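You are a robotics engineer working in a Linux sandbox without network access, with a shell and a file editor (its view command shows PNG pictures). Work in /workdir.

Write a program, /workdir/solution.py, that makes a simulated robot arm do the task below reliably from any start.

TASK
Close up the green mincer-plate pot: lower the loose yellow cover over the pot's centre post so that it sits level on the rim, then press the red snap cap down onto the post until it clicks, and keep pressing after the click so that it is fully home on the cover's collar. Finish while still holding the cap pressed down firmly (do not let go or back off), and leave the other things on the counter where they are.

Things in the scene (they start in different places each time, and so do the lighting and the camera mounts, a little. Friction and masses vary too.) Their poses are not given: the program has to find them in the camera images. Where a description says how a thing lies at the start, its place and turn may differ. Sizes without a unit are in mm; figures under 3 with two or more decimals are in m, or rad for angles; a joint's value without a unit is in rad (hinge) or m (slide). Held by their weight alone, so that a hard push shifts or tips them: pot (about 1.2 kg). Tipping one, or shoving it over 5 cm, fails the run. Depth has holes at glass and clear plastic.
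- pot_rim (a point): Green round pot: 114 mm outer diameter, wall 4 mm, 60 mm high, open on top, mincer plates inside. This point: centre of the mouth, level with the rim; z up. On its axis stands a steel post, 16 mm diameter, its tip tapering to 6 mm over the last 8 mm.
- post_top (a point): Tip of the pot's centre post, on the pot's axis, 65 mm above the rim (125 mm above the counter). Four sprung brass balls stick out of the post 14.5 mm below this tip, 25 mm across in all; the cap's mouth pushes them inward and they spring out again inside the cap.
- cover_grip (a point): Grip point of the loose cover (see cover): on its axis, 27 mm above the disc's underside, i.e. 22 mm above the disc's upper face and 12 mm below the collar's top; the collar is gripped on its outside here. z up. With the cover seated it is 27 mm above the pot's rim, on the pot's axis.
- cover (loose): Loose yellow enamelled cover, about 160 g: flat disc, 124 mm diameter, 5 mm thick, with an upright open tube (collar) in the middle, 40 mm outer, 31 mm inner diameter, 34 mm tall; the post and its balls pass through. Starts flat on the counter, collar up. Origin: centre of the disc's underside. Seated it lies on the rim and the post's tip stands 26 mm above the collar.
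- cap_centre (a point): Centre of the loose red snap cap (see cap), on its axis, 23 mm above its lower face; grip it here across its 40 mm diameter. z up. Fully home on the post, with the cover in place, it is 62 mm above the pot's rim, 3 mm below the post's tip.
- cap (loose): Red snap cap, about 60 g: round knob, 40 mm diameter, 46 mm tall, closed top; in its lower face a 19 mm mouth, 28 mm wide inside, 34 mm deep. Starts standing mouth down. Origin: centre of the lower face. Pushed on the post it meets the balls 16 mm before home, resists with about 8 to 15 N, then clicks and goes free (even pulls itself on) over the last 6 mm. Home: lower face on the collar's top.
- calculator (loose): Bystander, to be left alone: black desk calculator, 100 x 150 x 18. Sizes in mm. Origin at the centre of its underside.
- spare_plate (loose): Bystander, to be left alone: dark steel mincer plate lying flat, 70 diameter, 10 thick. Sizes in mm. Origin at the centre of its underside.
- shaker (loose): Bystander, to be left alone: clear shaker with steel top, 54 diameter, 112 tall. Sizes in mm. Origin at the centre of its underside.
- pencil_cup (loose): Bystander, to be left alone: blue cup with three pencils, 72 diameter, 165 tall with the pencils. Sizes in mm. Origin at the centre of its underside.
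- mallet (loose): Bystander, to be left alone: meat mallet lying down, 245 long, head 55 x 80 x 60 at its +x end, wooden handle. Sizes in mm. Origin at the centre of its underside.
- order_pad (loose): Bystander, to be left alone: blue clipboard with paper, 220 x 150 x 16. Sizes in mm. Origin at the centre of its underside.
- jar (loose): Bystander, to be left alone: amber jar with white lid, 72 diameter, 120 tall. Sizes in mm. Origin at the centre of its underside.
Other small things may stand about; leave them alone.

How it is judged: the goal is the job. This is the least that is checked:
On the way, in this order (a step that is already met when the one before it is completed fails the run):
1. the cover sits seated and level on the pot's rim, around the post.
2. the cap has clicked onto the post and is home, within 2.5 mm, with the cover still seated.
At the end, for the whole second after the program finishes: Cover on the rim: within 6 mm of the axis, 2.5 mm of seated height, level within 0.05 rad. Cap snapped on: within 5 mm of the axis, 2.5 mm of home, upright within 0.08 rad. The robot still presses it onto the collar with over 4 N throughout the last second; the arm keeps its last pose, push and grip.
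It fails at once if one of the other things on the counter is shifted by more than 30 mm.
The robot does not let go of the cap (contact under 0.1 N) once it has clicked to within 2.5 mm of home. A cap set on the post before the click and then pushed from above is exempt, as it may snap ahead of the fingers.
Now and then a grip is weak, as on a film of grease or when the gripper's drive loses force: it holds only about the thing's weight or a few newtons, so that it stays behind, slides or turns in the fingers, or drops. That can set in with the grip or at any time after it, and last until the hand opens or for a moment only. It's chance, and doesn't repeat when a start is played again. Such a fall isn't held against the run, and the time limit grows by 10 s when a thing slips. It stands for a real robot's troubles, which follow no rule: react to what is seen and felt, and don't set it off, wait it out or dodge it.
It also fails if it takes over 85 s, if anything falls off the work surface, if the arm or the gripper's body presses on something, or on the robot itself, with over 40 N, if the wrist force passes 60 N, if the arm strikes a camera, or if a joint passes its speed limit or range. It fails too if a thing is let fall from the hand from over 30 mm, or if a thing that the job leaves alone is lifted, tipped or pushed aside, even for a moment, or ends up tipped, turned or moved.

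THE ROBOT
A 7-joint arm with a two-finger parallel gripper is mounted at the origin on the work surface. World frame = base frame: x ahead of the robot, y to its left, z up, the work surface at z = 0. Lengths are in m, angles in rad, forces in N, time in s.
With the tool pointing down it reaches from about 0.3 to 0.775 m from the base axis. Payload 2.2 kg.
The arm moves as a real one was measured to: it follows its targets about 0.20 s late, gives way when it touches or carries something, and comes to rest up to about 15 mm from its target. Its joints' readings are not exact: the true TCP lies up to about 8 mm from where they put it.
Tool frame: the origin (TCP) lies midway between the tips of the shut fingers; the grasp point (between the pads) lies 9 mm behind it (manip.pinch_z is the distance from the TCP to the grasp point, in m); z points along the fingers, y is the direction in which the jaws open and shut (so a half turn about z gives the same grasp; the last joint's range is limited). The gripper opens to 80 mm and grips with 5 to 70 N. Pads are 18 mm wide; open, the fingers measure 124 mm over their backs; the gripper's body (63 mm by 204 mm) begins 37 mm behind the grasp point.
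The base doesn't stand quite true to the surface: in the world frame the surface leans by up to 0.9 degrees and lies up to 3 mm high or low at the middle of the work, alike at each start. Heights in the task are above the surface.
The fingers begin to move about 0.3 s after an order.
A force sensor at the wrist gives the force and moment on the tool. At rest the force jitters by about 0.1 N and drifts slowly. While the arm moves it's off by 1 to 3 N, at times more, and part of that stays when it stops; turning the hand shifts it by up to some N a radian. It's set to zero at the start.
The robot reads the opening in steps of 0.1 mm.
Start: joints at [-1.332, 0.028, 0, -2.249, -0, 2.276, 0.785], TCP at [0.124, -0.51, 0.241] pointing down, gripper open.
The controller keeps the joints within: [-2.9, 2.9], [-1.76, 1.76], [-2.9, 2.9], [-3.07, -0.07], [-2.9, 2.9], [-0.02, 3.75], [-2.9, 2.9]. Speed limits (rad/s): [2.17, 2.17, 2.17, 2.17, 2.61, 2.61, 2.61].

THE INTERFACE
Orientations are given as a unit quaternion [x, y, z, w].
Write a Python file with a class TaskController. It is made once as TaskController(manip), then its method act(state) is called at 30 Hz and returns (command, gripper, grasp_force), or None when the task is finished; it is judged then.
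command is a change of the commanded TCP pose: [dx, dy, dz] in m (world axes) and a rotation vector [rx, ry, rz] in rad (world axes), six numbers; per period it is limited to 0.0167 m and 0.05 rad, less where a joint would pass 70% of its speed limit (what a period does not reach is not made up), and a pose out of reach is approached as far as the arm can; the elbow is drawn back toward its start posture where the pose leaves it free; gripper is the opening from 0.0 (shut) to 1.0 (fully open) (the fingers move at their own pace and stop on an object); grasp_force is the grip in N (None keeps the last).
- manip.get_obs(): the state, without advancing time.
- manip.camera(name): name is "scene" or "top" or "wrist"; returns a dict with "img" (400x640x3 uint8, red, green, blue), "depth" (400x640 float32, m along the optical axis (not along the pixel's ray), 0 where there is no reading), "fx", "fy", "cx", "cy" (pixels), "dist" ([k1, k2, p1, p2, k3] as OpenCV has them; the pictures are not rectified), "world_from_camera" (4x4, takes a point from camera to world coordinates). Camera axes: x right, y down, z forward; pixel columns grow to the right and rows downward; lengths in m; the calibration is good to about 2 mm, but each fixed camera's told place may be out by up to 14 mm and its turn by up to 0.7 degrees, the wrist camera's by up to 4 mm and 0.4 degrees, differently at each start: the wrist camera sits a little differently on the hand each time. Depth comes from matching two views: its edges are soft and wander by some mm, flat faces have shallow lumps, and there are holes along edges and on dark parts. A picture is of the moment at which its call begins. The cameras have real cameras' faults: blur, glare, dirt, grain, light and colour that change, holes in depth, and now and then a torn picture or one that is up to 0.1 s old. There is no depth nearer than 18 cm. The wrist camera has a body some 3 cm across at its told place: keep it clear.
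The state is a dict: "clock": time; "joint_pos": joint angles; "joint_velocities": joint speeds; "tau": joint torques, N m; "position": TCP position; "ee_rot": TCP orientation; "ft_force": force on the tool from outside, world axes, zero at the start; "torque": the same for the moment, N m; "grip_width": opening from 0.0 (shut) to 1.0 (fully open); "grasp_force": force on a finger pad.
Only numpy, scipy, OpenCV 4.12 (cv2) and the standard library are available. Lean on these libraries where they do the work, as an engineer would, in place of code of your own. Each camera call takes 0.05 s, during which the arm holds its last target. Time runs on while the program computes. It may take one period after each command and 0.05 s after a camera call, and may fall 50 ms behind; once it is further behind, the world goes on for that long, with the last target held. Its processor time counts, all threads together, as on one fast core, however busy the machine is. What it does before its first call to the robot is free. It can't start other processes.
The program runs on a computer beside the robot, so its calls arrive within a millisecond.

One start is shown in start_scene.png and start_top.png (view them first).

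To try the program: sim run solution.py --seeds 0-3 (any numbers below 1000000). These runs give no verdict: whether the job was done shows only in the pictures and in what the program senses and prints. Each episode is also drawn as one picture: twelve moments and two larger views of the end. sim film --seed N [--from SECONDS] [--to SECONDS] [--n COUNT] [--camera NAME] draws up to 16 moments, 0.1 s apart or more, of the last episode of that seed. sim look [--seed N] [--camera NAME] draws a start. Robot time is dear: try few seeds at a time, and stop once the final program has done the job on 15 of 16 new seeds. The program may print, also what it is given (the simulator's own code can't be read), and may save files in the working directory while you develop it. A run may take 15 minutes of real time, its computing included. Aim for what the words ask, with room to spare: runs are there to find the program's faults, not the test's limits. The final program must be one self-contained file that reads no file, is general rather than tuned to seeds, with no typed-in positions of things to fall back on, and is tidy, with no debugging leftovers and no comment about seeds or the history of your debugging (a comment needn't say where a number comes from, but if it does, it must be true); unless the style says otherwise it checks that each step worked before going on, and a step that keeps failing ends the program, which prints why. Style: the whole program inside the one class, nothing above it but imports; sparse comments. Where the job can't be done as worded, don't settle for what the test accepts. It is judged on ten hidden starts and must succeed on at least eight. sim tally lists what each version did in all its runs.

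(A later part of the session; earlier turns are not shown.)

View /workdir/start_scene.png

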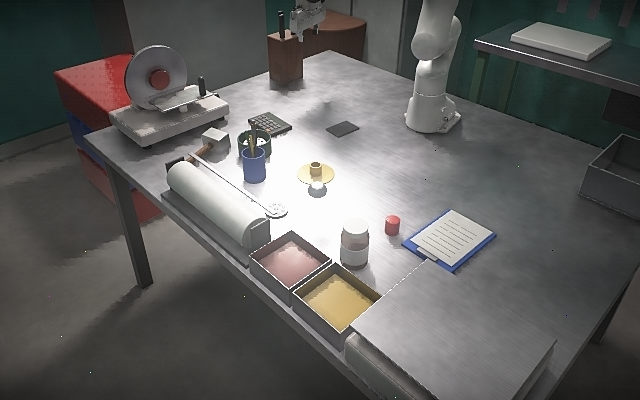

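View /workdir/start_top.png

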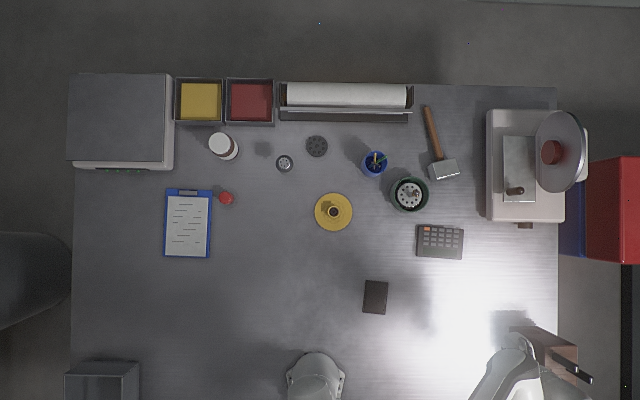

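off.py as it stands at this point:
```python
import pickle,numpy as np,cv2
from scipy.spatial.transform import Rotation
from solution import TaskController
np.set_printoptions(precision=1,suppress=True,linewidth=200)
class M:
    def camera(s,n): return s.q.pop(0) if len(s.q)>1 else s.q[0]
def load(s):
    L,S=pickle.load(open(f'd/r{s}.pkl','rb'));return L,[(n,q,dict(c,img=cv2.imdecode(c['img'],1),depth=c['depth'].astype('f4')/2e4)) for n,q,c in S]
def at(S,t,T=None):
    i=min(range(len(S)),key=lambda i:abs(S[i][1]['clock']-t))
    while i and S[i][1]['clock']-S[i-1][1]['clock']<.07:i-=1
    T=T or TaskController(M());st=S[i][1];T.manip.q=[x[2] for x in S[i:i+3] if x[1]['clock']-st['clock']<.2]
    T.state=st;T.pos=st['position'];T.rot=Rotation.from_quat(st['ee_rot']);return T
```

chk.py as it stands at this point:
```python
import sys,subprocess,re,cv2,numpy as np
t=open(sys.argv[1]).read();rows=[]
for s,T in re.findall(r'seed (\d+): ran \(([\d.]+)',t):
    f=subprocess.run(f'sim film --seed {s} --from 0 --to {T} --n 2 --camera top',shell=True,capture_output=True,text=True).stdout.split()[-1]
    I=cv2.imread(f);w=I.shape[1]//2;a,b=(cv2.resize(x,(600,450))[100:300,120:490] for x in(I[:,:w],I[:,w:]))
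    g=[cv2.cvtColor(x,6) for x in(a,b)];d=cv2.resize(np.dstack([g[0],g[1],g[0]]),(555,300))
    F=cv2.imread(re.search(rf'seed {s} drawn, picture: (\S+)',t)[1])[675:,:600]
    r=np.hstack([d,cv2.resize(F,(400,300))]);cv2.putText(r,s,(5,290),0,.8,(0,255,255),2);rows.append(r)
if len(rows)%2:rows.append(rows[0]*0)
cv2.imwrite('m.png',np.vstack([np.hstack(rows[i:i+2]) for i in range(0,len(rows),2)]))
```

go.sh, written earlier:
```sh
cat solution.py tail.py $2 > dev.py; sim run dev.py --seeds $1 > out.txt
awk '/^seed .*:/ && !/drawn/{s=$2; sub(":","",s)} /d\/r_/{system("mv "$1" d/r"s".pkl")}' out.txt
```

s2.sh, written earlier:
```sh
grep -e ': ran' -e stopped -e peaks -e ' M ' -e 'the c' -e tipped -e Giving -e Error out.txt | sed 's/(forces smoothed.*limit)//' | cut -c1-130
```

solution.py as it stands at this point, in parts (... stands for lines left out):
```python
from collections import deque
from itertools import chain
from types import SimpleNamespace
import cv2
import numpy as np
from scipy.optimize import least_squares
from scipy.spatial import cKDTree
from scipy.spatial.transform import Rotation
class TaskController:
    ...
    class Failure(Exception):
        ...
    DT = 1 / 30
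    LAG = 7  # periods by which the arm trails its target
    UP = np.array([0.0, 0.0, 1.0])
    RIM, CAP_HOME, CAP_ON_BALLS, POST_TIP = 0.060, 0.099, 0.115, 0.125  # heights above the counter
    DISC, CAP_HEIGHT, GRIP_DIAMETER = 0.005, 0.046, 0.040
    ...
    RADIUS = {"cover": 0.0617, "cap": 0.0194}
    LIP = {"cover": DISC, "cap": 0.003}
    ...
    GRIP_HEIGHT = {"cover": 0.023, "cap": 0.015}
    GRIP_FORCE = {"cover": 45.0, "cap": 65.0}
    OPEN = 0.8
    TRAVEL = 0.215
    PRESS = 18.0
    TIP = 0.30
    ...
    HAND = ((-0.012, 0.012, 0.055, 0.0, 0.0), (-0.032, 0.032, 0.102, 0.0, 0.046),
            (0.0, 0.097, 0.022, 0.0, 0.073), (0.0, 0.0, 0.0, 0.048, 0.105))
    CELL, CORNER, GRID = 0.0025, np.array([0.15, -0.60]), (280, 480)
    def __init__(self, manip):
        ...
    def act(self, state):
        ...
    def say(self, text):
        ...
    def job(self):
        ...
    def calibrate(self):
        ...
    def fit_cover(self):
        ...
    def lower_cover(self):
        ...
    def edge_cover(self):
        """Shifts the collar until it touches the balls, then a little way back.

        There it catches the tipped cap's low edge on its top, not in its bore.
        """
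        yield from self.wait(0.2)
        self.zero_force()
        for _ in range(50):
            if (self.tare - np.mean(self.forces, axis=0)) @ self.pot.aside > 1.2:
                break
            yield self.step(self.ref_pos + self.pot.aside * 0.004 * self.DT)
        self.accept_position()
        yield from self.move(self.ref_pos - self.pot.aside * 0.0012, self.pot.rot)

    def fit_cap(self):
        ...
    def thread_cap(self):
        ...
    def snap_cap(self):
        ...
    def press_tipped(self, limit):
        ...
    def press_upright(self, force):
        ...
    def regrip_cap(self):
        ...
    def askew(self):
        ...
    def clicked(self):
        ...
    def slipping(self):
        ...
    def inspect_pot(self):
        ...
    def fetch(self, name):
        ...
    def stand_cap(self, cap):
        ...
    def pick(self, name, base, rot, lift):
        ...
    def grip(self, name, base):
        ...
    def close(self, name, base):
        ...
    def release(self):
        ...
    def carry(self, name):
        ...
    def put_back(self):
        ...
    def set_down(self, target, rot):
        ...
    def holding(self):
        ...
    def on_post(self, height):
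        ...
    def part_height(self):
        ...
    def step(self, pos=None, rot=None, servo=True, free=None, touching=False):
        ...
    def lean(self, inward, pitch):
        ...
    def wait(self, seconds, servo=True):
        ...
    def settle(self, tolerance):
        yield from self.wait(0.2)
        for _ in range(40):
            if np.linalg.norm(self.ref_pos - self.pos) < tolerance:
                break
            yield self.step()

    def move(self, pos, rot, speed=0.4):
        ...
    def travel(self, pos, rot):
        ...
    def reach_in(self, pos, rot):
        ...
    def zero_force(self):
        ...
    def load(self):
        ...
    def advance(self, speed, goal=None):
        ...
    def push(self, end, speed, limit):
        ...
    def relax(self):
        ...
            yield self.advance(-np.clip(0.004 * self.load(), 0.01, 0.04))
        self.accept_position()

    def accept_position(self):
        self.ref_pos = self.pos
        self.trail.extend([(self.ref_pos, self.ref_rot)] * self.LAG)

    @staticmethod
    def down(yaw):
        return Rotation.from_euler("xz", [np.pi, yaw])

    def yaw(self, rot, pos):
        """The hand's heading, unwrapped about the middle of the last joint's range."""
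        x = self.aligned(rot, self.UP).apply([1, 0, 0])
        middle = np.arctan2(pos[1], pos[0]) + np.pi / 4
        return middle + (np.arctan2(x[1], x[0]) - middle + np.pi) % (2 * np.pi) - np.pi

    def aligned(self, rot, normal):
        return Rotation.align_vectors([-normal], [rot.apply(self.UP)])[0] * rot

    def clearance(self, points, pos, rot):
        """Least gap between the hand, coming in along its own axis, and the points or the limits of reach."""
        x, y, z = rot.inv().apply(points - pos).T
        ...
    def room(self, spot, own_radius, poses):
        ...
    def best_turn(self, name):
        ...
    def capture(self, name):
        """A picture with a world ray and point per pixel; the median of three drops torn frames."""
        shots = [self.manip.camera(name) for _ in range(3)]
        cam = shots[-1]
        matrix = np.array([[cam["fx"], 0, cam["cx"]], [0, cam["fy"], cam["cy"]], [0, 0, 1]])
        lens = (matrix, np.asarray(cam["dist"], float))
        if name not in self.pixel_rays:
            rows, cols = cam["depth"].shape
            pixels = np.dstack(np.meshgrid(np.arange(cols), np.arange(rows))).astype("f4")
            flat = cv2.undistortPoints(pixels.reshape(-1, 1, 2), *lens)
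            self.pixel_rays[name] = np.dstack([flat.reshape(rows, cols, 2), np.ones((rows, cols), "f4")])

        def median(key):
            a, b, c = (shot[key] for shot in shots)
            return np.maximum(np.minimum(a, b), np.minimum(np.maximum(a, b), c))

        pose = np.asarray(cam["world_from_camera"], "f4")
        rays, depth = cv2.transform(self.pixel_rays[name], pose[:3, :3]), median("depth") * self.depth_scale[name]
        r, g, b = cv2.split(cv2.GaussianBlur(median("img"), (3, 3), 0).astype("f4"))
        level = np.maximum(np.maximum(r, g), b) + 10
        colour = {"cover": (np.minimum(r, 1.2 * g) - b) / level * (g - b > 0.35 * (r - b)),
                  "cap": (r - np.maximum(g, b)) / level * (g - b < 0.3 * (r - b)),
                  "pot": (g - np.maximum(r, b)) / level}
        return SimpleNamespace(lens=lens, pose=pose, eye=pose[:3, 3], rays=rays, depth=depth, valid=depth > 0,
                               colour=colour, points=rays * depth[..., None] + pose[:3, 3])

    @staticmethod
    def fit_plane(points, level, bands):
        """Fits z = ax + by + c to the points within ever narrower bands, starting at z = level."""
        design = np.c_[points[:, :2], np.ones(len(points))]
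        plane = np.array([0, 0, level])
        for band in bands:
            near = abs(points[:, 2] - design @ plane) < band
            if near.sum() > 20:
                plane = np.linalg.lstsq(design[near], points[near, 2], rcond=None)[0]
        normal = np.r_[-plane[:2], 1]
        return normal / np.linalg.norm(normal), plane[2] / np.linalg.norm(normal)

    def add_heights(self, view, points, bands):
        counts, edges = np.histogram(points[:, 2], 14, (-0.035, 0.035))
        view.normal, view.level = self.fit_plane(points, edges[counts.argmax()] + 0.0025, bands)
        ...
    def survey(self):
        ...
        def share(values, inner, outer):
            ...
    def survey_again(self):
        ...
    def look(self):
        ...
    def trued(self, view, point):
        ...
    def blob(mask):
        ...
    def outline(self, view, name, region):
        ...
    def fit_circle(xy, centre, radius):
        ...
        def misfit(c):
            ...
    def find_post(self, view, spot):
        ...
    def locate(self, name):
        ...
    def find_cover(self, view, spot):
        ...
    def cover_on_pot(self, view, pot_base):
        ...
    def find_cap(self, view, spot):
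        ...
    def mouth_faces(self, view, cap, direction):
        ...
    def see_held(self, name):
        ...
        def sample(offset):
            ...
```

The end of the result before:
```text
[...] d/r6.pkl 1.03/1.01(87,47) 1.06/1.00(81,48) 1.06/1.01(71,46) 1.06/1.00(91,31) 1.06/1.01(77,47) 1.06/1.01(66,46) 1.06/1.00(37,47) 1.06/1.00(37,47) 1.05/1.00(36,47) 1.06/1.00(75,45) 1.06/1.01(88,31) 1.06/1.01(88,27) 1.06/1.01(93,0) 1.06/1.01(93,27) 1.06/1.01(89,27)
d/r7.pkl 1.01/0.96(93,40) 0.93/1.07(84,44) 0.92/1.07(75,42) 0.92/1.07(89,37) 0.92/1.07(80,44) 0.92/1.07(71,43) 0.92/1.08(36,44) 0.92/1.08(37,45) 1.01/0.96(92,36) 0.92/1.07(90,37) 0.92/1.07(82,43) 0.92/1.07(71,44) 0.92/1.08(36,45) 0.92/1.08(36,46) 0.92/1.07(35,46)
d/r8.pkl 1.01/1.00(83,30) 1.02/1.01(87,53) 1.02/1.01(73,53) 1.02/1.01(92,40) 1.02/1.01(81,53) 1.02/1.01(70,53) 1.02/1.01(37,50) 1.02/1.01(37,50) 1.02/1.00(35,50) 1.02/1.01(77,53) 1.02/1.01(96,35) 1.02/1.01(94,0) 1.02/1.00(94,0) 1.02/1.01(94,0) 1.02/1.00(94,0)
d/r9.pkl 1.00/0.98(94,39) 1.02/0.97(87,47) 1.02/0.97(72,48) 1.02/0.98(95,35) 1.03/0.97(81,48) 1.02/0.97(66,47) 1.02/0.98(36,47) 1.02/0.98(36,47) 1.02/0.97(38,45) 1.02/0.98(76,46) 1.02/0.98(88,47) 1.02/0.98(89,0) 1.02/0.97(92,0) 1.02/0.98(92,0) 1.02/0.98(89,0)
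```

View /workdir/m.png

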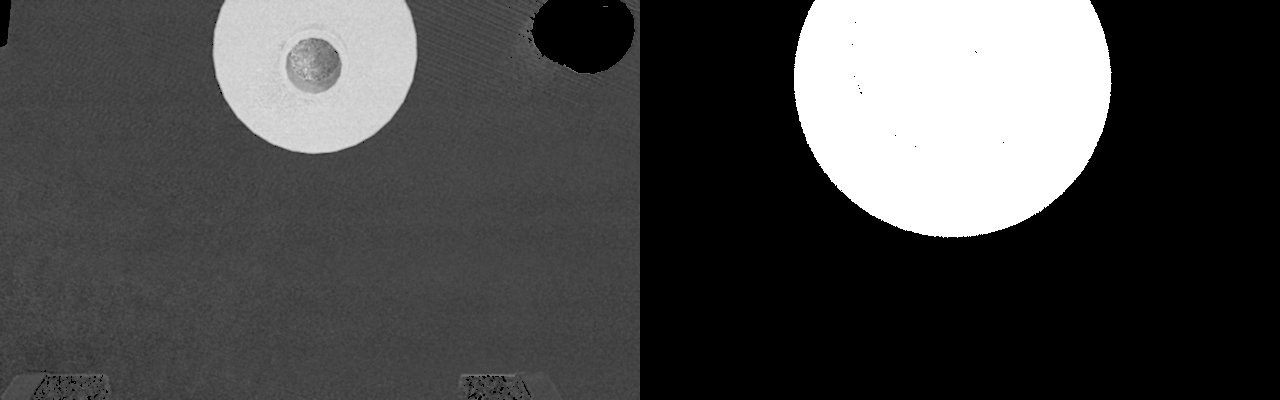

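```bash
cd /workdir; cp solution.py v26.py; python3 - <<'E'
s=open('solution.py').read()
a='''        r, g, b = cv2.split(cv2.GaussianBlur(median("img"), (3, 3), 0).astype("f4"))
'''
b='''        r, g, b = self.white_balanced(cv2.GaussianBlur(median("img"), (3, 3), 0).astype("f4"))
'''
assert a in s
s=s.replace(a,b)
a='''    @staticmethod
    def fit_plane('''
b='''    @staticmethod
    def white_balanced(image):
        """The colour planes, scaled so that the dull parts, mostly the steel counter, come out grey."""
        pixels = image[::8, ::8].reshape(-1, 3) + 1
        brightest = pixels.max(axis=1)
        dull = pixels[(brightest > 40) & (brightest < 250) & (pixels.min(axis=1) > 0.62 * brightest)]
        cast = np.median(dull / dull[:, 1:2], axis=0) if len(dull) > 100 else np.ones(3, "f4")
        return [plane / share for plane, share in zip(cv2.split(image), cast)]

'''+a
open('solution.py','w').write(s.replace(a,b))
E
cat > t14.py <<'E'
from off import *
import v26,glob,time
casts=[(1,1,1),(1.1,1,.88),(.88,1,1.12),(1.1,.95,1.05),(.92,1.05,.92),(.6,.6,.6),(1.4,1.4,1.4)]
def run(C,S,cast):
    T=C(M());out=[]
    for i,(n,st,c) in enumerate(S):
        T.manip.q=[dict(c,img=(c['img']*np.array(cast)).clip(0,255).astype('u1'))]
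        T.state=st;T.pos=np.array(st['position']);T.rot=Rotation.from_quat(st['ee_rot'])
        if n=='top':
            if i==0:T.survey();out+=[('s'+k,np.r_[v,0]) for k,v in T.mapped.items()]
            continue
        if T.holding():
            im=c['img'][385:,300:340].reshape(-1,3).mean(0);name='cap' if im[1]-im[2]<.35*(im[0]-im[2]) else 'cover'
            T.gripped=None;T.in_hand=np.array([0,0,T.GRIP_HEIGHT[name]])
            out.append(('h'+name,T.in_hand*1 if T.see_held(name)<9 else None));continue
        v=T.capture('wrist');T.add_heights(v,v.points[::5,::5][v.valid[::5,::5]],(.008,.004,.002,.002))
        k=min(T.mapped,key=lambda k:np.linalg.norm(T.mapped[k]-T.pos[:2]))
        p=(T.find_cap if k=='cap' else T.find_cover)(v,T.mapped[k])
        out.append((k,None if p is None else p.base))
    return out
for s in (207,1,4,5,8,9,10,11,12,13,102,105,107):
    L,S=load(s);ref=run(v26.TaskController,S,casts[0]);row=[]
    for c in casts:
        o=run(TaskController,S,c)
        bad=[(a[0],b[1] is not None) for a,b in zip(ref,o) if (a[1] is None)!=(b[1] is None)]
        e=max(((np.linalg.norm(a[1]-b[1])*1e3,a[0]) for a,b in zip(ref,o) if a[1] is not None and b[1] is not None and a[0][0]!='s'),default=(0,''))
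        es=max(np.linalg.norm(a[1]-b[1])*1e3 for a,b in zip(ref[:3],o))
        row.append('%.0f/%.1f%s%s'%(es,e[0],e[1] if e[0]>.6 else '',bad or ''))
    print(s,' | '.join(row))
E
python3 t14.py
```

```text
207 0/0.0[('cover', True)] | 0/0.0[('cover', True)] | 0/0.0[('cover', True)] | 0/0.0[('cover', True)] | 0/0.0[('cover', True)] | 0/0.0[('cover', True)] | 0/0.0[('cover', True)]
1 0/0.3 | 0/0.3 | 0/0.3 | 0/0.3 | 0/0.1 | 0/0.3 | 0/0.3
4 0/0.3 | 0/0.3 | 0/0.3 | 0/0.3 | 0/0.3 | 0/0.3 | 0/0.3
5 3/0.4 | 3/0.4 | 3/0.4 | 3/0.4 | 3/0.4 | 3/0.4 | 3/0.4
8 0/0.3 | 0/0.3 | 0/0.3 | 0/0.3 | 0/0.3 | 0/0.3 | 0/0.4
9 0/0.1 | 0/0.1 | 0/0.1 | 0/0.1 | 0/0.1 | 0/0.1 | 4/0.1
10 0/0.0 | 0/0.3 | 0/0.0 | 0/0.3 | 0/0.3 | 0/0.3 | 0/0.3
11 0/0.4 | 2/0.4 | 2/0.4 | 2/0.4 | 2/0.4 | 0/0.4 | 8/0.4
12 0/0.3 | 2/0.3 | 0/0.3 | 0/0.3 | 0/0.3 | 0/0.3 | 4/0.3
13 0/0.3 | 0/0.0 | 0/0.0 | 0/0.9hcap | 0/0.0 | 0/0.0 | 0/0.0
102 0/0.3 | 0/0.3 | 0/0.3 | 0/0.3 | 0/0.3 | 0/0.3 | 0/0.3
105 0/0.3 | 0/0.3 | 0/0.3 | 0/0.0 | 0/0.3 | 0/0.3 | 0/0.3
107 0/0.3 | 0/0.3 | 0/0.9hcover | 0/0.3 | 0/0.3 | 0/0.3 | 0/0.6hcover
```

```bash
cd /workdir; cat x8.py s2.sh tr.py; sh go.sh 201,202,207 x8.py; sh s2.sh
```

```text
def meas(s,tag):
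    v=s.capture('wrist');rays,_=s.outline(v,'cover',True);R0=s.pot.rot
    r=R0.inv().apply(rays);xy=r[:,:2]/r[:,2:]*.2
    c,R,g=s.fit_circle(xy,*cv2.minEnclosingCircle(xy.astype('f4')));p=R0.inv().apply(v.eye-s.pot.base)+np.r_[c,.2]*.0617/R
    m=R0.inv().apply(s.pos+s.rot.apply(s.in_hand)-s.pot.base)
    s.say(f'M {tag} tip {s.pot.tip} F {s.borne:.0f} tilt {s.askew():.2f} disc {_f(p)} mouth {_f(m)} diff {_f(p-m)}')
_adv=TaskController.advance
def adv(s,v,goal=None):
    if goal is not None:
        s.k=getattr(s,'k',0)+1
        if s.k==1: meas(s,'')
    return _adv(s,v,goal)
TaskController.advance=adv
_sn=TaskController.snap_cap
def sn(s):
    yield from _sn(s);meas(s,'END')
TaskController.snap_cap=sn
def sn2(s):
    yield from sn(s)
    yield from s.press_upright(3.);yield from s.relax();yield from s.release()
    R=s.pot.rot;b=s.pot.base
    yield from s.travel(b+s.up*.235+R.apply([.05,0,0]),R);v=yield from s.look()
    cv=s.find_cover(v,b[:2]);cp=s.find_cap(v,b[:2])
    flat=lambda p:(p-np.multiply.outer(p@v.normal-v.level,v.normal))[...,:2]
    P=flat(v.points[(v.height>.012)&(v.height<.04)]);d=P-flat(cv.base);r=np.linalg.norm(d,axis=1)
    P=P[(r<.07)&(d@R.apply([1,0,0])[:2]>.6*r)]
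    c=least_squares(lambda c:np.hypot(*(P-c).T)-.057,flat(cv.base),loss='cauchy',f_scale=.001).x
    t=lambda p:_f(R.inv().apply(np.r_[flat(p)-c,0])[:2])+' z '+_f(float(p@v.normal-v.level))
    s.say(f'M TRUE n {len(P)} cover {t(cv.base)} cap {t(cp.base) if cp else None}')
TaskController.snap_cap=sn2
grep -e ': ran' -e stopped -e peaks -e ' M ' -e 'the c' -e tipped -e Giving -e Error out.txt | sed 's/(forces smoothed.*limit)//' | cut -c1-130
from off import *
import sys
L,S=load(sys.argv[1])
for l in L[::int(sys.argv[4])]:
    if float(sys.argv[2])<l['clock']<float(sys.argv[3]):print('%.2f'%l['clock'],l['position']*1e3,(l['position']-l['ref'])*1e3,l['ft_force'],l['rerr']*1e3,round(l['grip_width']*80,1),round(l['grasp_force']))
seed 201: ran (62.51 s, 0.26 s of it while the program computed)
  peaks : {'wrist_N': 46.55, 'joint_speed': 0.54}
     33.0 s  the cover is seated, 2.3 mm aside
     47.6 s  M  tip 0.3 F 0 tilt 0.00 disc [  3.4  -2.1 -64.1] mouth [   1.3    1.  -117.7] diff [ 2.  -3.1 53.5]
     52.7 s     .press_tipped None h 106.0 borne 40 F [ 7.2  0.5 13.6]
     55.0 s  the cap is home (+0.5 mm), held down with 16 N
     55.0 s  M END tip 0.3 F 17 tilt 0.01 disc [  2.1  -2.5 -64.1] mouth [ -0.7  -2.4 -99.6] diff [ 2.8 -0.1 35.5]
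     61.0 s  M TRUE n 986 cover [ 3.3 -2.6] z 60.5 cap [ 0.2 -1.3] z 100.2
seed 202: ran (64.87 s, 0.28 s of it while the program computed)
  peaks : {'wrist_N': 45.66, 'joint_speed': 0.33}
     18.2 s  the grip on the cover did not hold
     36.0 s  the cover is seated, 2.4 mm aside
     50.5 s  M  tip 0.3 F 0 tilt 0.00 disc [  2.3  -2.3 -64.5] mouth [   1.7    1.2 -117.8] diff [ 0.7 -3.5 53.2]
     51.9 s     .press_tipped None h 112.0 borne 11 F [-0.4 -3.8 15.6]
     53.7 s  the cap did not click
     56.4 s     .press_tipped None h 108.8 borne 39 F [ 6.6  0.2 27.9]
     58.2 s  the cap is home (+1.2 mm), held down with 19 N
     58.2 s  M END tip 0.3 F 19 tilt 0.00 disc [ -0.2  -4.4 -64.3] mouth [  -3.4   -2.7 -100.3] diff [ 3.2 -1.7 36. ]
     63.3 s  M TRUE n 786 cover [ 4.  -2.9] z 60.3 cap [ 0.4 -0.3] z 99.9
seed 207: ran (66.51 s, 0.29 s of it while the program computed)
  peaks : {'wrist_N': 46.18, 'joint_speed': 0.39}
     19.0 s  the grip on the cover did not hold
     37.3 s  the cover is seated, 3.1 mm aside
     53.5 s  M  tip 0.3 F 0 tilt 0.01 disc [  1.8  -2.2 -63.8] mouth [   2.9    1.6 -117.8] diff [-1.1 -3.8 53.9]
     57.8 s     .press_tipped None h 106.4 borne 40 F [ 3.6 -4.5 14.7]
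     59.8 s  the cap is home (-1.8 mm), held down with 19 N
     59.8 s  M END tip 0.3 F 19 tilt 0.00 disc [  0.8  -2.8 -63.9] mouth [ -0.9  -1.3 -97.3] diff [ 1.7 -1.4 33.4]
     64.9 s  M TRUE n 1434 cover [ 1.6 -3.3] z 60.3 cap [-0.  -0.7] z 99.8
```

```bash
cd /workdir; grep -e 'find_post' -e cover_on_pot -e '\.push' -e ': ran' -e settle -e see_held out.txt | awk '$1=="seed" || ($1>18 && $1<38)' | cut -c1-190
cat > t15.py <<'E'
from off import *
import sys,re
for s,t0,t1 in ((201,24,32),(202,27,35),(207,28,36)):
    L,S=load(s);print(s)
    L=[l for l in L if t0<l['clock']<t1];m=min(L,key=lambda l:l['position'][2]);R=Rotation.from_quat(m['ee_rot'])
    print(R.apply([1,0,0])*100,m['position']*1e3)
    for l in L[::9]:print('%.2f'%l['clock'],R.inv().apply(l['position']-m['position'])*1e3,R.inv().apply(l['position']-l['ref'])*1e3,R.inv().apply(l['ft_force']),R.inv().apply(l['rerr'])*1e3,round(l['grip_width']*80,1))
E
python3 t15.py
```

```text
seed 201: ran (62.51 s, 0.26 s of it while the program computed)
     21.8 s     .see_held 5.0 [-0.3 -1.5 26.9]  w 38.8 g 45 h 154.0 F [ 0.1 -0.7 -3.6]
     23.8 s     .settle None [ 1.6  0.5 -1.3] [ 0.8 -1.1 -0.1]
     25.0 s     .push False h 95.3 F [ 0.3 -0.8  0.3]
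     29.4 s     .push True h 59.7 F [-0.1 -0.2  4.5]
     33.0 s     .find_post [651.2 165.9  -0.5] 
     33.0 s     .cover_on_pot {'base': '[647.5 170.1  60.2]', 'normal': '[-27.5  12.9 999.5]', 'radius': '61.6', 'upright': 'True', 'aside': '2.3', 'seated': 'True'} 
seed 202: ran (64.87 s, 0.28 s of it while the program computed)
     18.2 s     .push False h 2.5 F [-0.2  0.6  0.3]
     20.5 s     .settle None [ 2.6 -0.3 -1.5] [-0.3 -4.7 -2.1]
     21.3 s     .see_held 0.0 [ 1.9 -2.3 22.9]  w 38.3 g 45 h 1.3 F [0.2 0.1 1.1]
     22.4 s     .see_held 0.0 [ 1.9 -2.3 22.9]  w 38.3 g 45 h 25.7 F [-0.1  0.5  0.1]
     26.3 s     .see_held 0.0 [ 1.9 -2.3 22.9]  w 38.3 g 45 h 162.2 F [ 0.2 -0.6  0.2]
     27.2 s     .settle None [0.7 0.1 1.1] [-0.2  2.9  6.2]
     28.3 s     .push False h 94.7 F [0.5 0.2 0.2]
     32.5 s     .push True h 60.2 F [-1.  -0.4  4.5]
     36.0 s     .find_post [430.9 154.   -1.8] 
     36.0 s     .cover_on_pot {'base': '[428.1 158.3  58.6]', 'normal': '[-26.9   7.2 999.6]', 'radius': '61.7', 'upright': 'True', 'aside': '2.4', 'seated': 'True'} 
seed 207: ran (66.51 s, 0.29 s of it while the program computed)
     19.0 s     .push False h 0.8 F [ 0.5  0.  -0. ]
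     21.4 s     .settle None [ 1.7  0.7 -1.4] [ 0.8 -2.9  0. ]
     22.1 s     .see_held 0.0 [-1.3 -2.6 21.3]  w 38.4 g 45 h -1.9 F [ 0.2 -0.2  2.1]
     23.3 s     .see_held 0.0 [-1.3 -2.6 21.3]  w 38.4 g 45 h 24.3 F [ 0.1 -0.6  0.3]
     27.5 s     .see_held 0.5 [-1.3 -2.6 21.8]  w 38.4 g 45 h 160.1 F [1.1 0.2 0.1]
     28.5 s     .settle None [ 1.4 -0.  -0.2] [ 0.7  1.5 -7.5]
     29.6 s     .push False h 95.7 F [-0.2  0.6 -0.1]
     33.8 s     .push True h 59.7 F [-0.8  0.7  4.7]
     37.3 s     .find_post [ 485.6 -179.6    1.6] 
     37.3 s     .cover_on_pot {'base': '[ 482.4 -172.8   62.2]', 'normal': '[-23.7  16.9 999.6]', 'radius': '61.7', 'upright': 'True', 'aside': '3.1', 'seated': 'True'} 
201
[98.5 16.9  2.7] [647.8 170.   86.1]
24.01 [  0.8   3.7 -72.5] [ 1.2 -0.1 -8.2] [-1.6  0.7  1.4] [0.2 1.3 0.1] 38.8
24.31 [ -3.6   4.2 -65.3] [ -2.9   0.5 -14.5] [-0.8  1.2  1.3] [-0.8 -0.5 -0.1] 38.8
24.61 [ -5.3   4.2 -54.6] [ -4.3   0.7 -17.2] [-1.   0.8  1.1] [-0.4 -0.  -0. ] 38.8
24.91 [ -5.2   4.1 -40.3] [ -4.    0.6 -16.5] [-1.3  1.1  1.5] [ 0.4  0.1 -0. ] 38.8
25.21 [ -5.3   4.  -27.6] [-4.1  0.5 -2.6] [-0.5  1.   1.5] [ 0.6 -0.9  0. ] 38.8
25.51 [ -3.8   3.6 -26.5] [-2.6  0.3 -1.2] [-1.4  1.1  1.3] [ 0.6 -0.2  0. ] 38.8
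25.81 [ -1.7   3.  -25.7] [-0.5  0.9 -0.4] [-1.2  0.6  1. ] [0.5 1.7 0.1] 38.8
26.11 [ -0.6   1.7 -24.8] [0.6 0.8 0.6] [-1.5  0.8  1.3] [ 0.4  2.2 -0.3] 38.8
26.41 [ -0.3   0.6 -24.9] [0.9 0.8 0.4] [-1.5  0.9  1.3] [ 0.4  2.8 -0.7] 38.8
26.71 [ -0.4  -0.4 -24.9] [0.8 1.1 0.4] [-1.6  1.2  1.4] [ 0.2  2.8 -1.1] 38.8
27.01 [ -0.4  -0.5 -24.9] [0.8 2.1 0.5] [-1.7  1.8  1.2] [-0.6  2.8 -0.9] 38.8
27.31 [ -0.5  -1.4 -24.9] [-0.  -1.5  0. ] [-1.6  2.1  1.1] [-0.8  2.8 -1.3] 38.8
27.61 [ -0.5  -0.9 -24.7] [ 0.  -1.1 -4. ] [-1.5  1.7  1.2] [-0.2  2.4  1.1] 38.8
27.91 [ -1.   -0.8 -20.9] [-0.3 -0.9 -5.7] [-1.1  1.2  1.3] [ 0.2 -2.2  2.5] 38.8
28.21 [ -1.6  -0.9 -15.5] [-0.9 -1.  -5.6] [-1.   0.7  0.9] [ 0.2 -8.6  1.2] 38.8
28.51 [ -1.2  -0.7 -10.5] [-0.4 -0.8 -6.1] [-1.1  0.6  1. ] [ 0.3 -7.2 -0.1] 38.8
28.81 [-0.4 -0.2 -5. ] [ 0.6 -0.2 -5.9] [-1.   0.2  1.2] [ 0.5 -1.9 -0.3] 38.8
29.11 [-0.  -0.  -0.2] [ 1.  -0.1 -6.5] [-1.2  0.8 -1.5] [ 0.8  1.2 -0.3] 38.8
29.41 [ 0.  -0.  -0.1] [  1.2   0.  -11.8] [-1.6  1.1 -3. ] [ 1.6  1.4 -0.2] 38.8
29.71 [ 0. -0. -0.] [ 1.1 -0.  -5.9] [-2.1  1.  -3.7] [ 1.5  1.4 -0.2] 38.8
30.01 [ 0.3 -0.1 -0.2] [ 1.3 -0.2 -1.8] [-1.5  1.  -1.2] [ 0.6  2.  -0.8] 38.8
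30.31 [ 0.4 -0.2 -0.3] [ 0.1 -0.  -0.1] [-1.4  1.1 -0.1] [-0.2  2.3 -1.2] 38.8
30.61 [ 1.  -0.2 -0.8] [ 0.7 -0.1 -0.6] [-1.   0.6 -0.2] [-0.5  3.6 -1.3] 57.6
30.91 [ 1.1 -0.2 -1. ] [ 0.5 -0.2  8.8] [-0.8  0.8 -0.1] [-0.7  3.9 -1.4] 64.0
31.21 [  0.7   0.3 -11.2] [-1.2 -0.4 46.9] [-0.9  1.   0.8] [-2.4 -3.2 -0.8] 64.0
31.51 [  4.5   1.5 -67.1] [ 1.2 -0.2 44.5] [-1.8  0.7  0.4] [-4.8 -1.5  2. ] 64.0
31.81 [   3.7    2.2 -118.5] [-0.   0.3 10.2] [-1.5  1.2 -0.7] [-5.   1.3  2.9] 64.0
202
[94.3 33.2  2.5] [426.  156.7  81.4]
27.02 [  3.    4.9 -80.5] [ 3.5  0.5 -7.7] [-1.4  1.1  1.5] [  4.   -0.7 -11.9] 38.3
27.32 [ -0.1   4.4 -72.9] [ 0.4  0.1 -6.1] [-1.8  1.1  1.1] [ 0.1 -2.1 -3.6] 38.3
27.62 [ -1.1   4.4 -65.2] [ -0.4   0.2 -11.9] [-2.6  0.7  1.5] [-1.9  2.3  0.5] 38.3
27.93 [ -1.6   4.4 -51.1] [ -0.7   0.3 -11.3] [-1.8  1.4  1.3] [-1.   0.7  1.1] 38.3
28.23 [ -1.7   4.2 -37.5] [ -0.7   0.3 -11.2] [-1.4  0.8  1.5] [-0.4  0.1  0.7] 38.3
28.52 [ -2.5   3.9 -25.4] [-1.4  0.  -0.6] [-2.2  1.5  1.8] [ 0.2 -1.4  0.4] 38.3
28.82 [ -2.3   3.8 -23.8] [-1.3  0.5  1. ] [-1.6  1.2  1.4] [-0.2 -0.5 -0.1] 38.3
29.12 [ -2.2   3.1 -23.8] [-1.2  1.   0.9] [-2.   1.4  1.5] [-1.1  0.2 -1.5] 38.3
29.43 [ -1.5   2.1 -24.3] [-0.4  1.1  0.5] [-2.   1.3  1.3] [-1.8  1.6 -2.1] 38.3
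29.73 [ -0.8   1.  -24.7] [0.3 1.3 0.1] [-2.2  0.8  1.4] [-2.4  3.  -2.3] 38.3
30.02 [ -0.7  -0.1 -24.8] [0.4 1.3 0. ] [-2.2  1.3  1.1] [-2.9  3.2 -2.5] 38.3
30.32 [ -0.7  -0.3 -24.8] [0.4 2.3 0. ] [-1.9  1.8  1.6] [-3.4  3.2 -2. ] 38.3
30.62 [ -0.7  -0.6 -24.8] [-0.  -1.4 -0.6] [-1.8  1.9  1.5] [-3.9  3.2 -1.7] 38.3
30.93 [ -1.   -0.2 -24.2] [-0.2 -1.  -5.4] [-1.8  1.2  1.2] [-4.3  1.9 -1.1] 38.3
31.23 [ -2.6  -0.2 -19.6] [-1.7 -0.9 -6.3] [-1.8  1.7  1.1] [-2.7 -7.   2.7] 38.3
31.52 [ -1.6   0.1 -14.3] [-0.8 -0.6 -6.3] [-2.   1.4  1.1] [-0.6 -5.   6. ] 38.3
31.82 [-0.9  0.2 -8.8] [ 0.1 -0.4 -6.3] [-2.4  0.8  1.8] [ 0.6 -1.3  6.9] 38.3
32.12 [-0.8  0.1 -3.5] [ 0.2 -0.5 -6.3] [-1.7  1.6  1.5] [1.4 0.  6.9] 38.3
32.42 [-0.  0. -0.] [ 1.5 -0.6 -8.3] [-2.3  1.3 -2.3] [1.8 3.1 7. ] 38.3
32.73 [ 0. -0. -0.] [ 1.7 -0.6 -4.9] [-1.7  1.5 -2.9] [1.3 3.3 5.8] 38.3
33.02 [ 0.2 -0.  -0.1] [0. 0. 0.] [-1.7  1.3 -0.6] [0.9 3.6 1.6] 38.3
33.33 [ 0.3 -0.  -0.1] [ 0.1 -0.  -0. ] [-1.7  1.2 -0.3] [ 0.5  3.8 -0.4] 38.3
33.62 [ 0.3 -0.2 -0.1] [ 0.1 -0.1  0.1] [-1.9  1.2 -0.2] [ 0.1  3.8 -1.4] 62.2
33.92 [ 0.2 -0.  -0.1] [-0.4 -0.3 17. ] [-1.8  1.1  0.2] [-0.3  3.1 -1.6] 64.0
34.23 [ -0.6   1.4 -17.8] [-2.6  0.4 52.2] [-2.6  3.3  2.2] [ -4.9 -18.8  -2. ] 64.0
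34.52 [  4.9   3.1 -75.7] [ 1.6  1.3 45. ] [-1.7  1.2  0.4] [ -9.6 -13.4  -0.4] 64.0
34.83 [   3.4    3.2 -122.7] [-0.2  1.3 10.8] [-2.1  1.8  0.8] [-10.   -2.6   0.2] 64.0
207
[ 92.8 -37.    3.1] [ 483.6 -175.7   83.3]
28.02 [  6.9   3.9 -87.5] [  6.5  -0.6 -13.9] [-0.6 -1.5  1.1] [-2.4 -2.4  5.3] 38.4
28.32 [  3.4   3.9 -75.7] [ 2.9 -0.5 -2.4] [-1.  -0.6  1.3] [-1.5 -2.1  7.7] 38.4
28.62 [  1.5   4.  -72.5] [ 1.1 -0.4 -5.3] [-0.6 -0.7  1.5] [ 0.7 -1.1  6.5] 38.4
28.92 [ -0.6   4.3 -65.4] [ -0.7   0.  -11.6] [-1.4 -1.5  1.4] [1.3 1.4 1.4] 38.4
29.22 [ -1.4   4.2 -51.2] [ -1.1   0.1 -10.9] [-1.2 -1.2  1.4] [-0.1  0.2 -1.1] 38.4
29.52 [ -1.5   4.  -37.5] [ -1.    0.1 -10.7] [-1.  -1.4  1.8] [ 0.1 -0.3 -0.9] 38.4
29.82 [ -2.    4.  -26.2] [-1.5  0.1 -0.9] [-1.2 -0.9  1.8] [ 0.3 -0.8 -0.6] 38.4
30.12 [ -1.9   3.9 -24.6] [-1.3  0.6  0.7] [-0.9 -1.   1.7] [ 2.2  0.2 -0. ] 38.4
30.42 [ -1.8   2.8 -24.5] [-1.3  0.7  0.8] [-0.8 -0.9  1.8] [ 4.2  0.4 -1.2] 38.4
30.72 [ -1.    1.4 -25.1] [-0.4  0.6  0.2] [-0.8 -1.   1.5] [ 5.8  2.1 -3.1] 38.4
31.02 [ -0.4   0.4 -25.5] [ 0.2  0.7 -0.2] [-1.  -0.5  1.7] [ 6.8  3.2 -4.7] 38.4
31.32 [ -0.4   0.3 -25.5] [ 0.2  1.9 -0.2] [-1.  -0.2  1.4] [ 6.9  3.2 -4.9] 38.4
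31.62 [ -0.4  -0.4 -25.4] [ 0.1  2.3 -0.1] [-0.5  0.2  1.9] [ 2.7  3.2 -3.3] 38.4
31.92 [ -0.4  -0.6 -25.4] [ 0.1 -1.3 -1.1] [-1.   0.4  1.4] [-0.4  3.2 -0.4] 38.4
32.22 [ -0.7  -0.3 -24. ] [-0.1 -0.8 -5.2] [-1.2  0.5  2. ] [-0.1  0.8  0.4] 38.4
32.52 [ -1.9   0.  -19. ] [-1.2 -0.5 -5.6] [-1.2 -0.2  1.6] [-0.3 -8.   0.5] 38.4
32.82 [ -1.6   0.2 -13.8] [-0.8 -0.3 -5.7] [-0.6 -0.1  1.4] [-0.4 -7.2  0.2] 38.4
33.12 [-1.  -0.6 -8.1] [-0.1 -1.  -5.4] [-0.7 -0.8  1.8] [-0.  -2.4 -0.8] 38.4
33.42 [-0.8 -0.9 -2.7] [ 0.3 -1.2 -5.4] [-0.7 -1.8  1.8] [ 0.1  0.7 -0.6] 38.4
33.72 [ 0.  0. -0.] [ 1.2 -0.3 -8.2] [-1.6 -1.3 -2. ] [0.1 3.2 0.8] 38.4
34.02 [0. 0. 0.] [ 1.5 -0.4 -2.8] [-1.8 -1.  -4.1] [0.4 3.1 0.5] 38.4
34.32 [ 0.1  0.  -0.1] [0. 0. 0.] [-0.8 -1.1 -0.1] [ 0.2  3.4 -0.4] 38.4
34.62 [ 0.2  0.  -0.1] [ 0.1 -0.  -0. ] [-0.8 -1.1  0.9] [ 0.1  3.5 -1.2] 38.4
34.92 [ 1.5  0.2 -0.9] [ 1.3  0.2 -0.7] [-0.8 -1.1 -0.1] [-0.1  5.8 -1.3] 62.2
35.22 [ 1.2  0.1 -0.8] [ 0.6 -0.  16. ] [-1.  -0.4  0.1] [ 0.   4.4 -0.9] 64.0
35.52 [ -0.6  -0.2 -20. ] [-2.9 -0.7 49. ] [-1.2 -0.7  1. ] [  0.8 -16.6  -1.1] 64.0
35.82 [  4.2  -0.4 -78. ] [ 0.4 -1.3 41. ] [-0.7  1.   1.7] [  4.6 -11.4  -1.3] 64.0
```

```bash
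cd /workdir; python3 - <<'E'
s=open('solution.py').read()
a='''        yield from self.wait(0.2)
        self.zero_force()
        for _ in range(50):
'''
assert s.count(a)==1
s=s.replace(a,"        centred = self.ref_pos\n"+a)
a='''        yield from self.move(self.ref_pos - self.pot.aside * 0.0012, self.pot.rot)
'''
b='''        shift = self.pot.aside * ((self.pos - centred) @ self.pot.aside - 0.0012)
        creep = -self.lean(0.001, 0.0)[:3]  # the hand creeps outward as it sets the cover down
        yield from self.move(centred + shift - creep, self.pot.rot)
'''
assert a in s
open('solution.py','w').write(s.replace(a,b))
E
awk 'length>120' solution.py; sim run solution.py --seeds 300-307 | tee f3.txt | grep -v drawn | sed 's/(forces smoothed.*limit)//'; python3 chk.py f3.txt; sim tally | tail -1
```

View /workdir/m.png

```text
seed 300: ran (53.4 s, 0.18 s of it while the program computed)
  peaks : {'wrist_N': 49.42, 'joint_speed': 0.41}
  printed:
     31.1 s  the cover is seated, 3.4 mm aside
     52.0 s  the cap is home (+0.7 mm), held down with 19 N
seed 301: ran (61.78 s, 0.19 s of it while the program computed)
  peaks : {'wrist_N': 46.23, 'joint_speed': 0.44}
  printed:
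     20.6 s  the grip on the cover did not hold
     39.4 s  the cover is seated, 3.0 mm aside
     60.3 s  the cap is home (-0.8 mm), held down with 19 N
seed 302: ran (53.89 s, 0.17 s of it while the program computed)
  peaks : {'wrist_N': 48.32, 'joint_speed': 0.35}
  printed:
     30.7 s  the cover is seated, 2.9 mm aside
     52.4 s  the cap is home (+0.7 mm), held down with 19 N
seed 303: ran (72.11 s, 0.29 s of it while the program computed)
  peaks : {'wrist_N': 44.42, 'joint_speed': 0.36}
  printed:
     19.5 s  the cover slipped on the way
     24.9 s  the cover does not sit right
     47.9 s  the cover is seated, 3.6 mm aside
     70.7 s  the cap is home (-0.9 mm), held down with 19 N
seed 304: ran (63.49 s, 0.17 s of it while the program computed)
  peaks : {'wrist_N': 49.68, 'joint_speed': 0.41}
  printed:
     34.6 s  the cover is seated, 2.1 mm aside
     44.7 s  the grip on the cap did not hold
     62.0 s  the cap is home (-1.0 mm), held down with 20 N
seed 305: ran (57.46 s, 0.17 s of it while the program computed)
  peaks : {'wrist_N': 48.17, 'joint_speed': 0.37}
  printed:
     34.4 s  the cover is seated, 2.4 mm aside
     56.0 s  the cap is home (-0.2 mm), held down with 19 N
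seed 306: ran (56.49 s, 0.17 s of it while the program computed)
  peaks : {'wrist_N': 48.7, 'joint_speed': 0.56}
  printed:
     34.4 s  the cover is seated, 3.0 mm aside
     55.0 s  the cap is home (-0.3 mm), held down with 19 N
seed 307: ran (62.7 s, 0.18 s of it while the program computed)
  peaks : {'wrist_N': 51.46, 'joint_speed': 0.42}
  printed:
     32.4 s  the cover is seated, 3.4 mm aside
    Giving up: the cap has clicked, but does not seem to be pressed home
8 run
version 29, solution.py as it stands: 8 runs, on seeds 300-307; peak wrist force 52 N, highest fall 129 mm, largest shift of a thing to be left alone 0 mm
```

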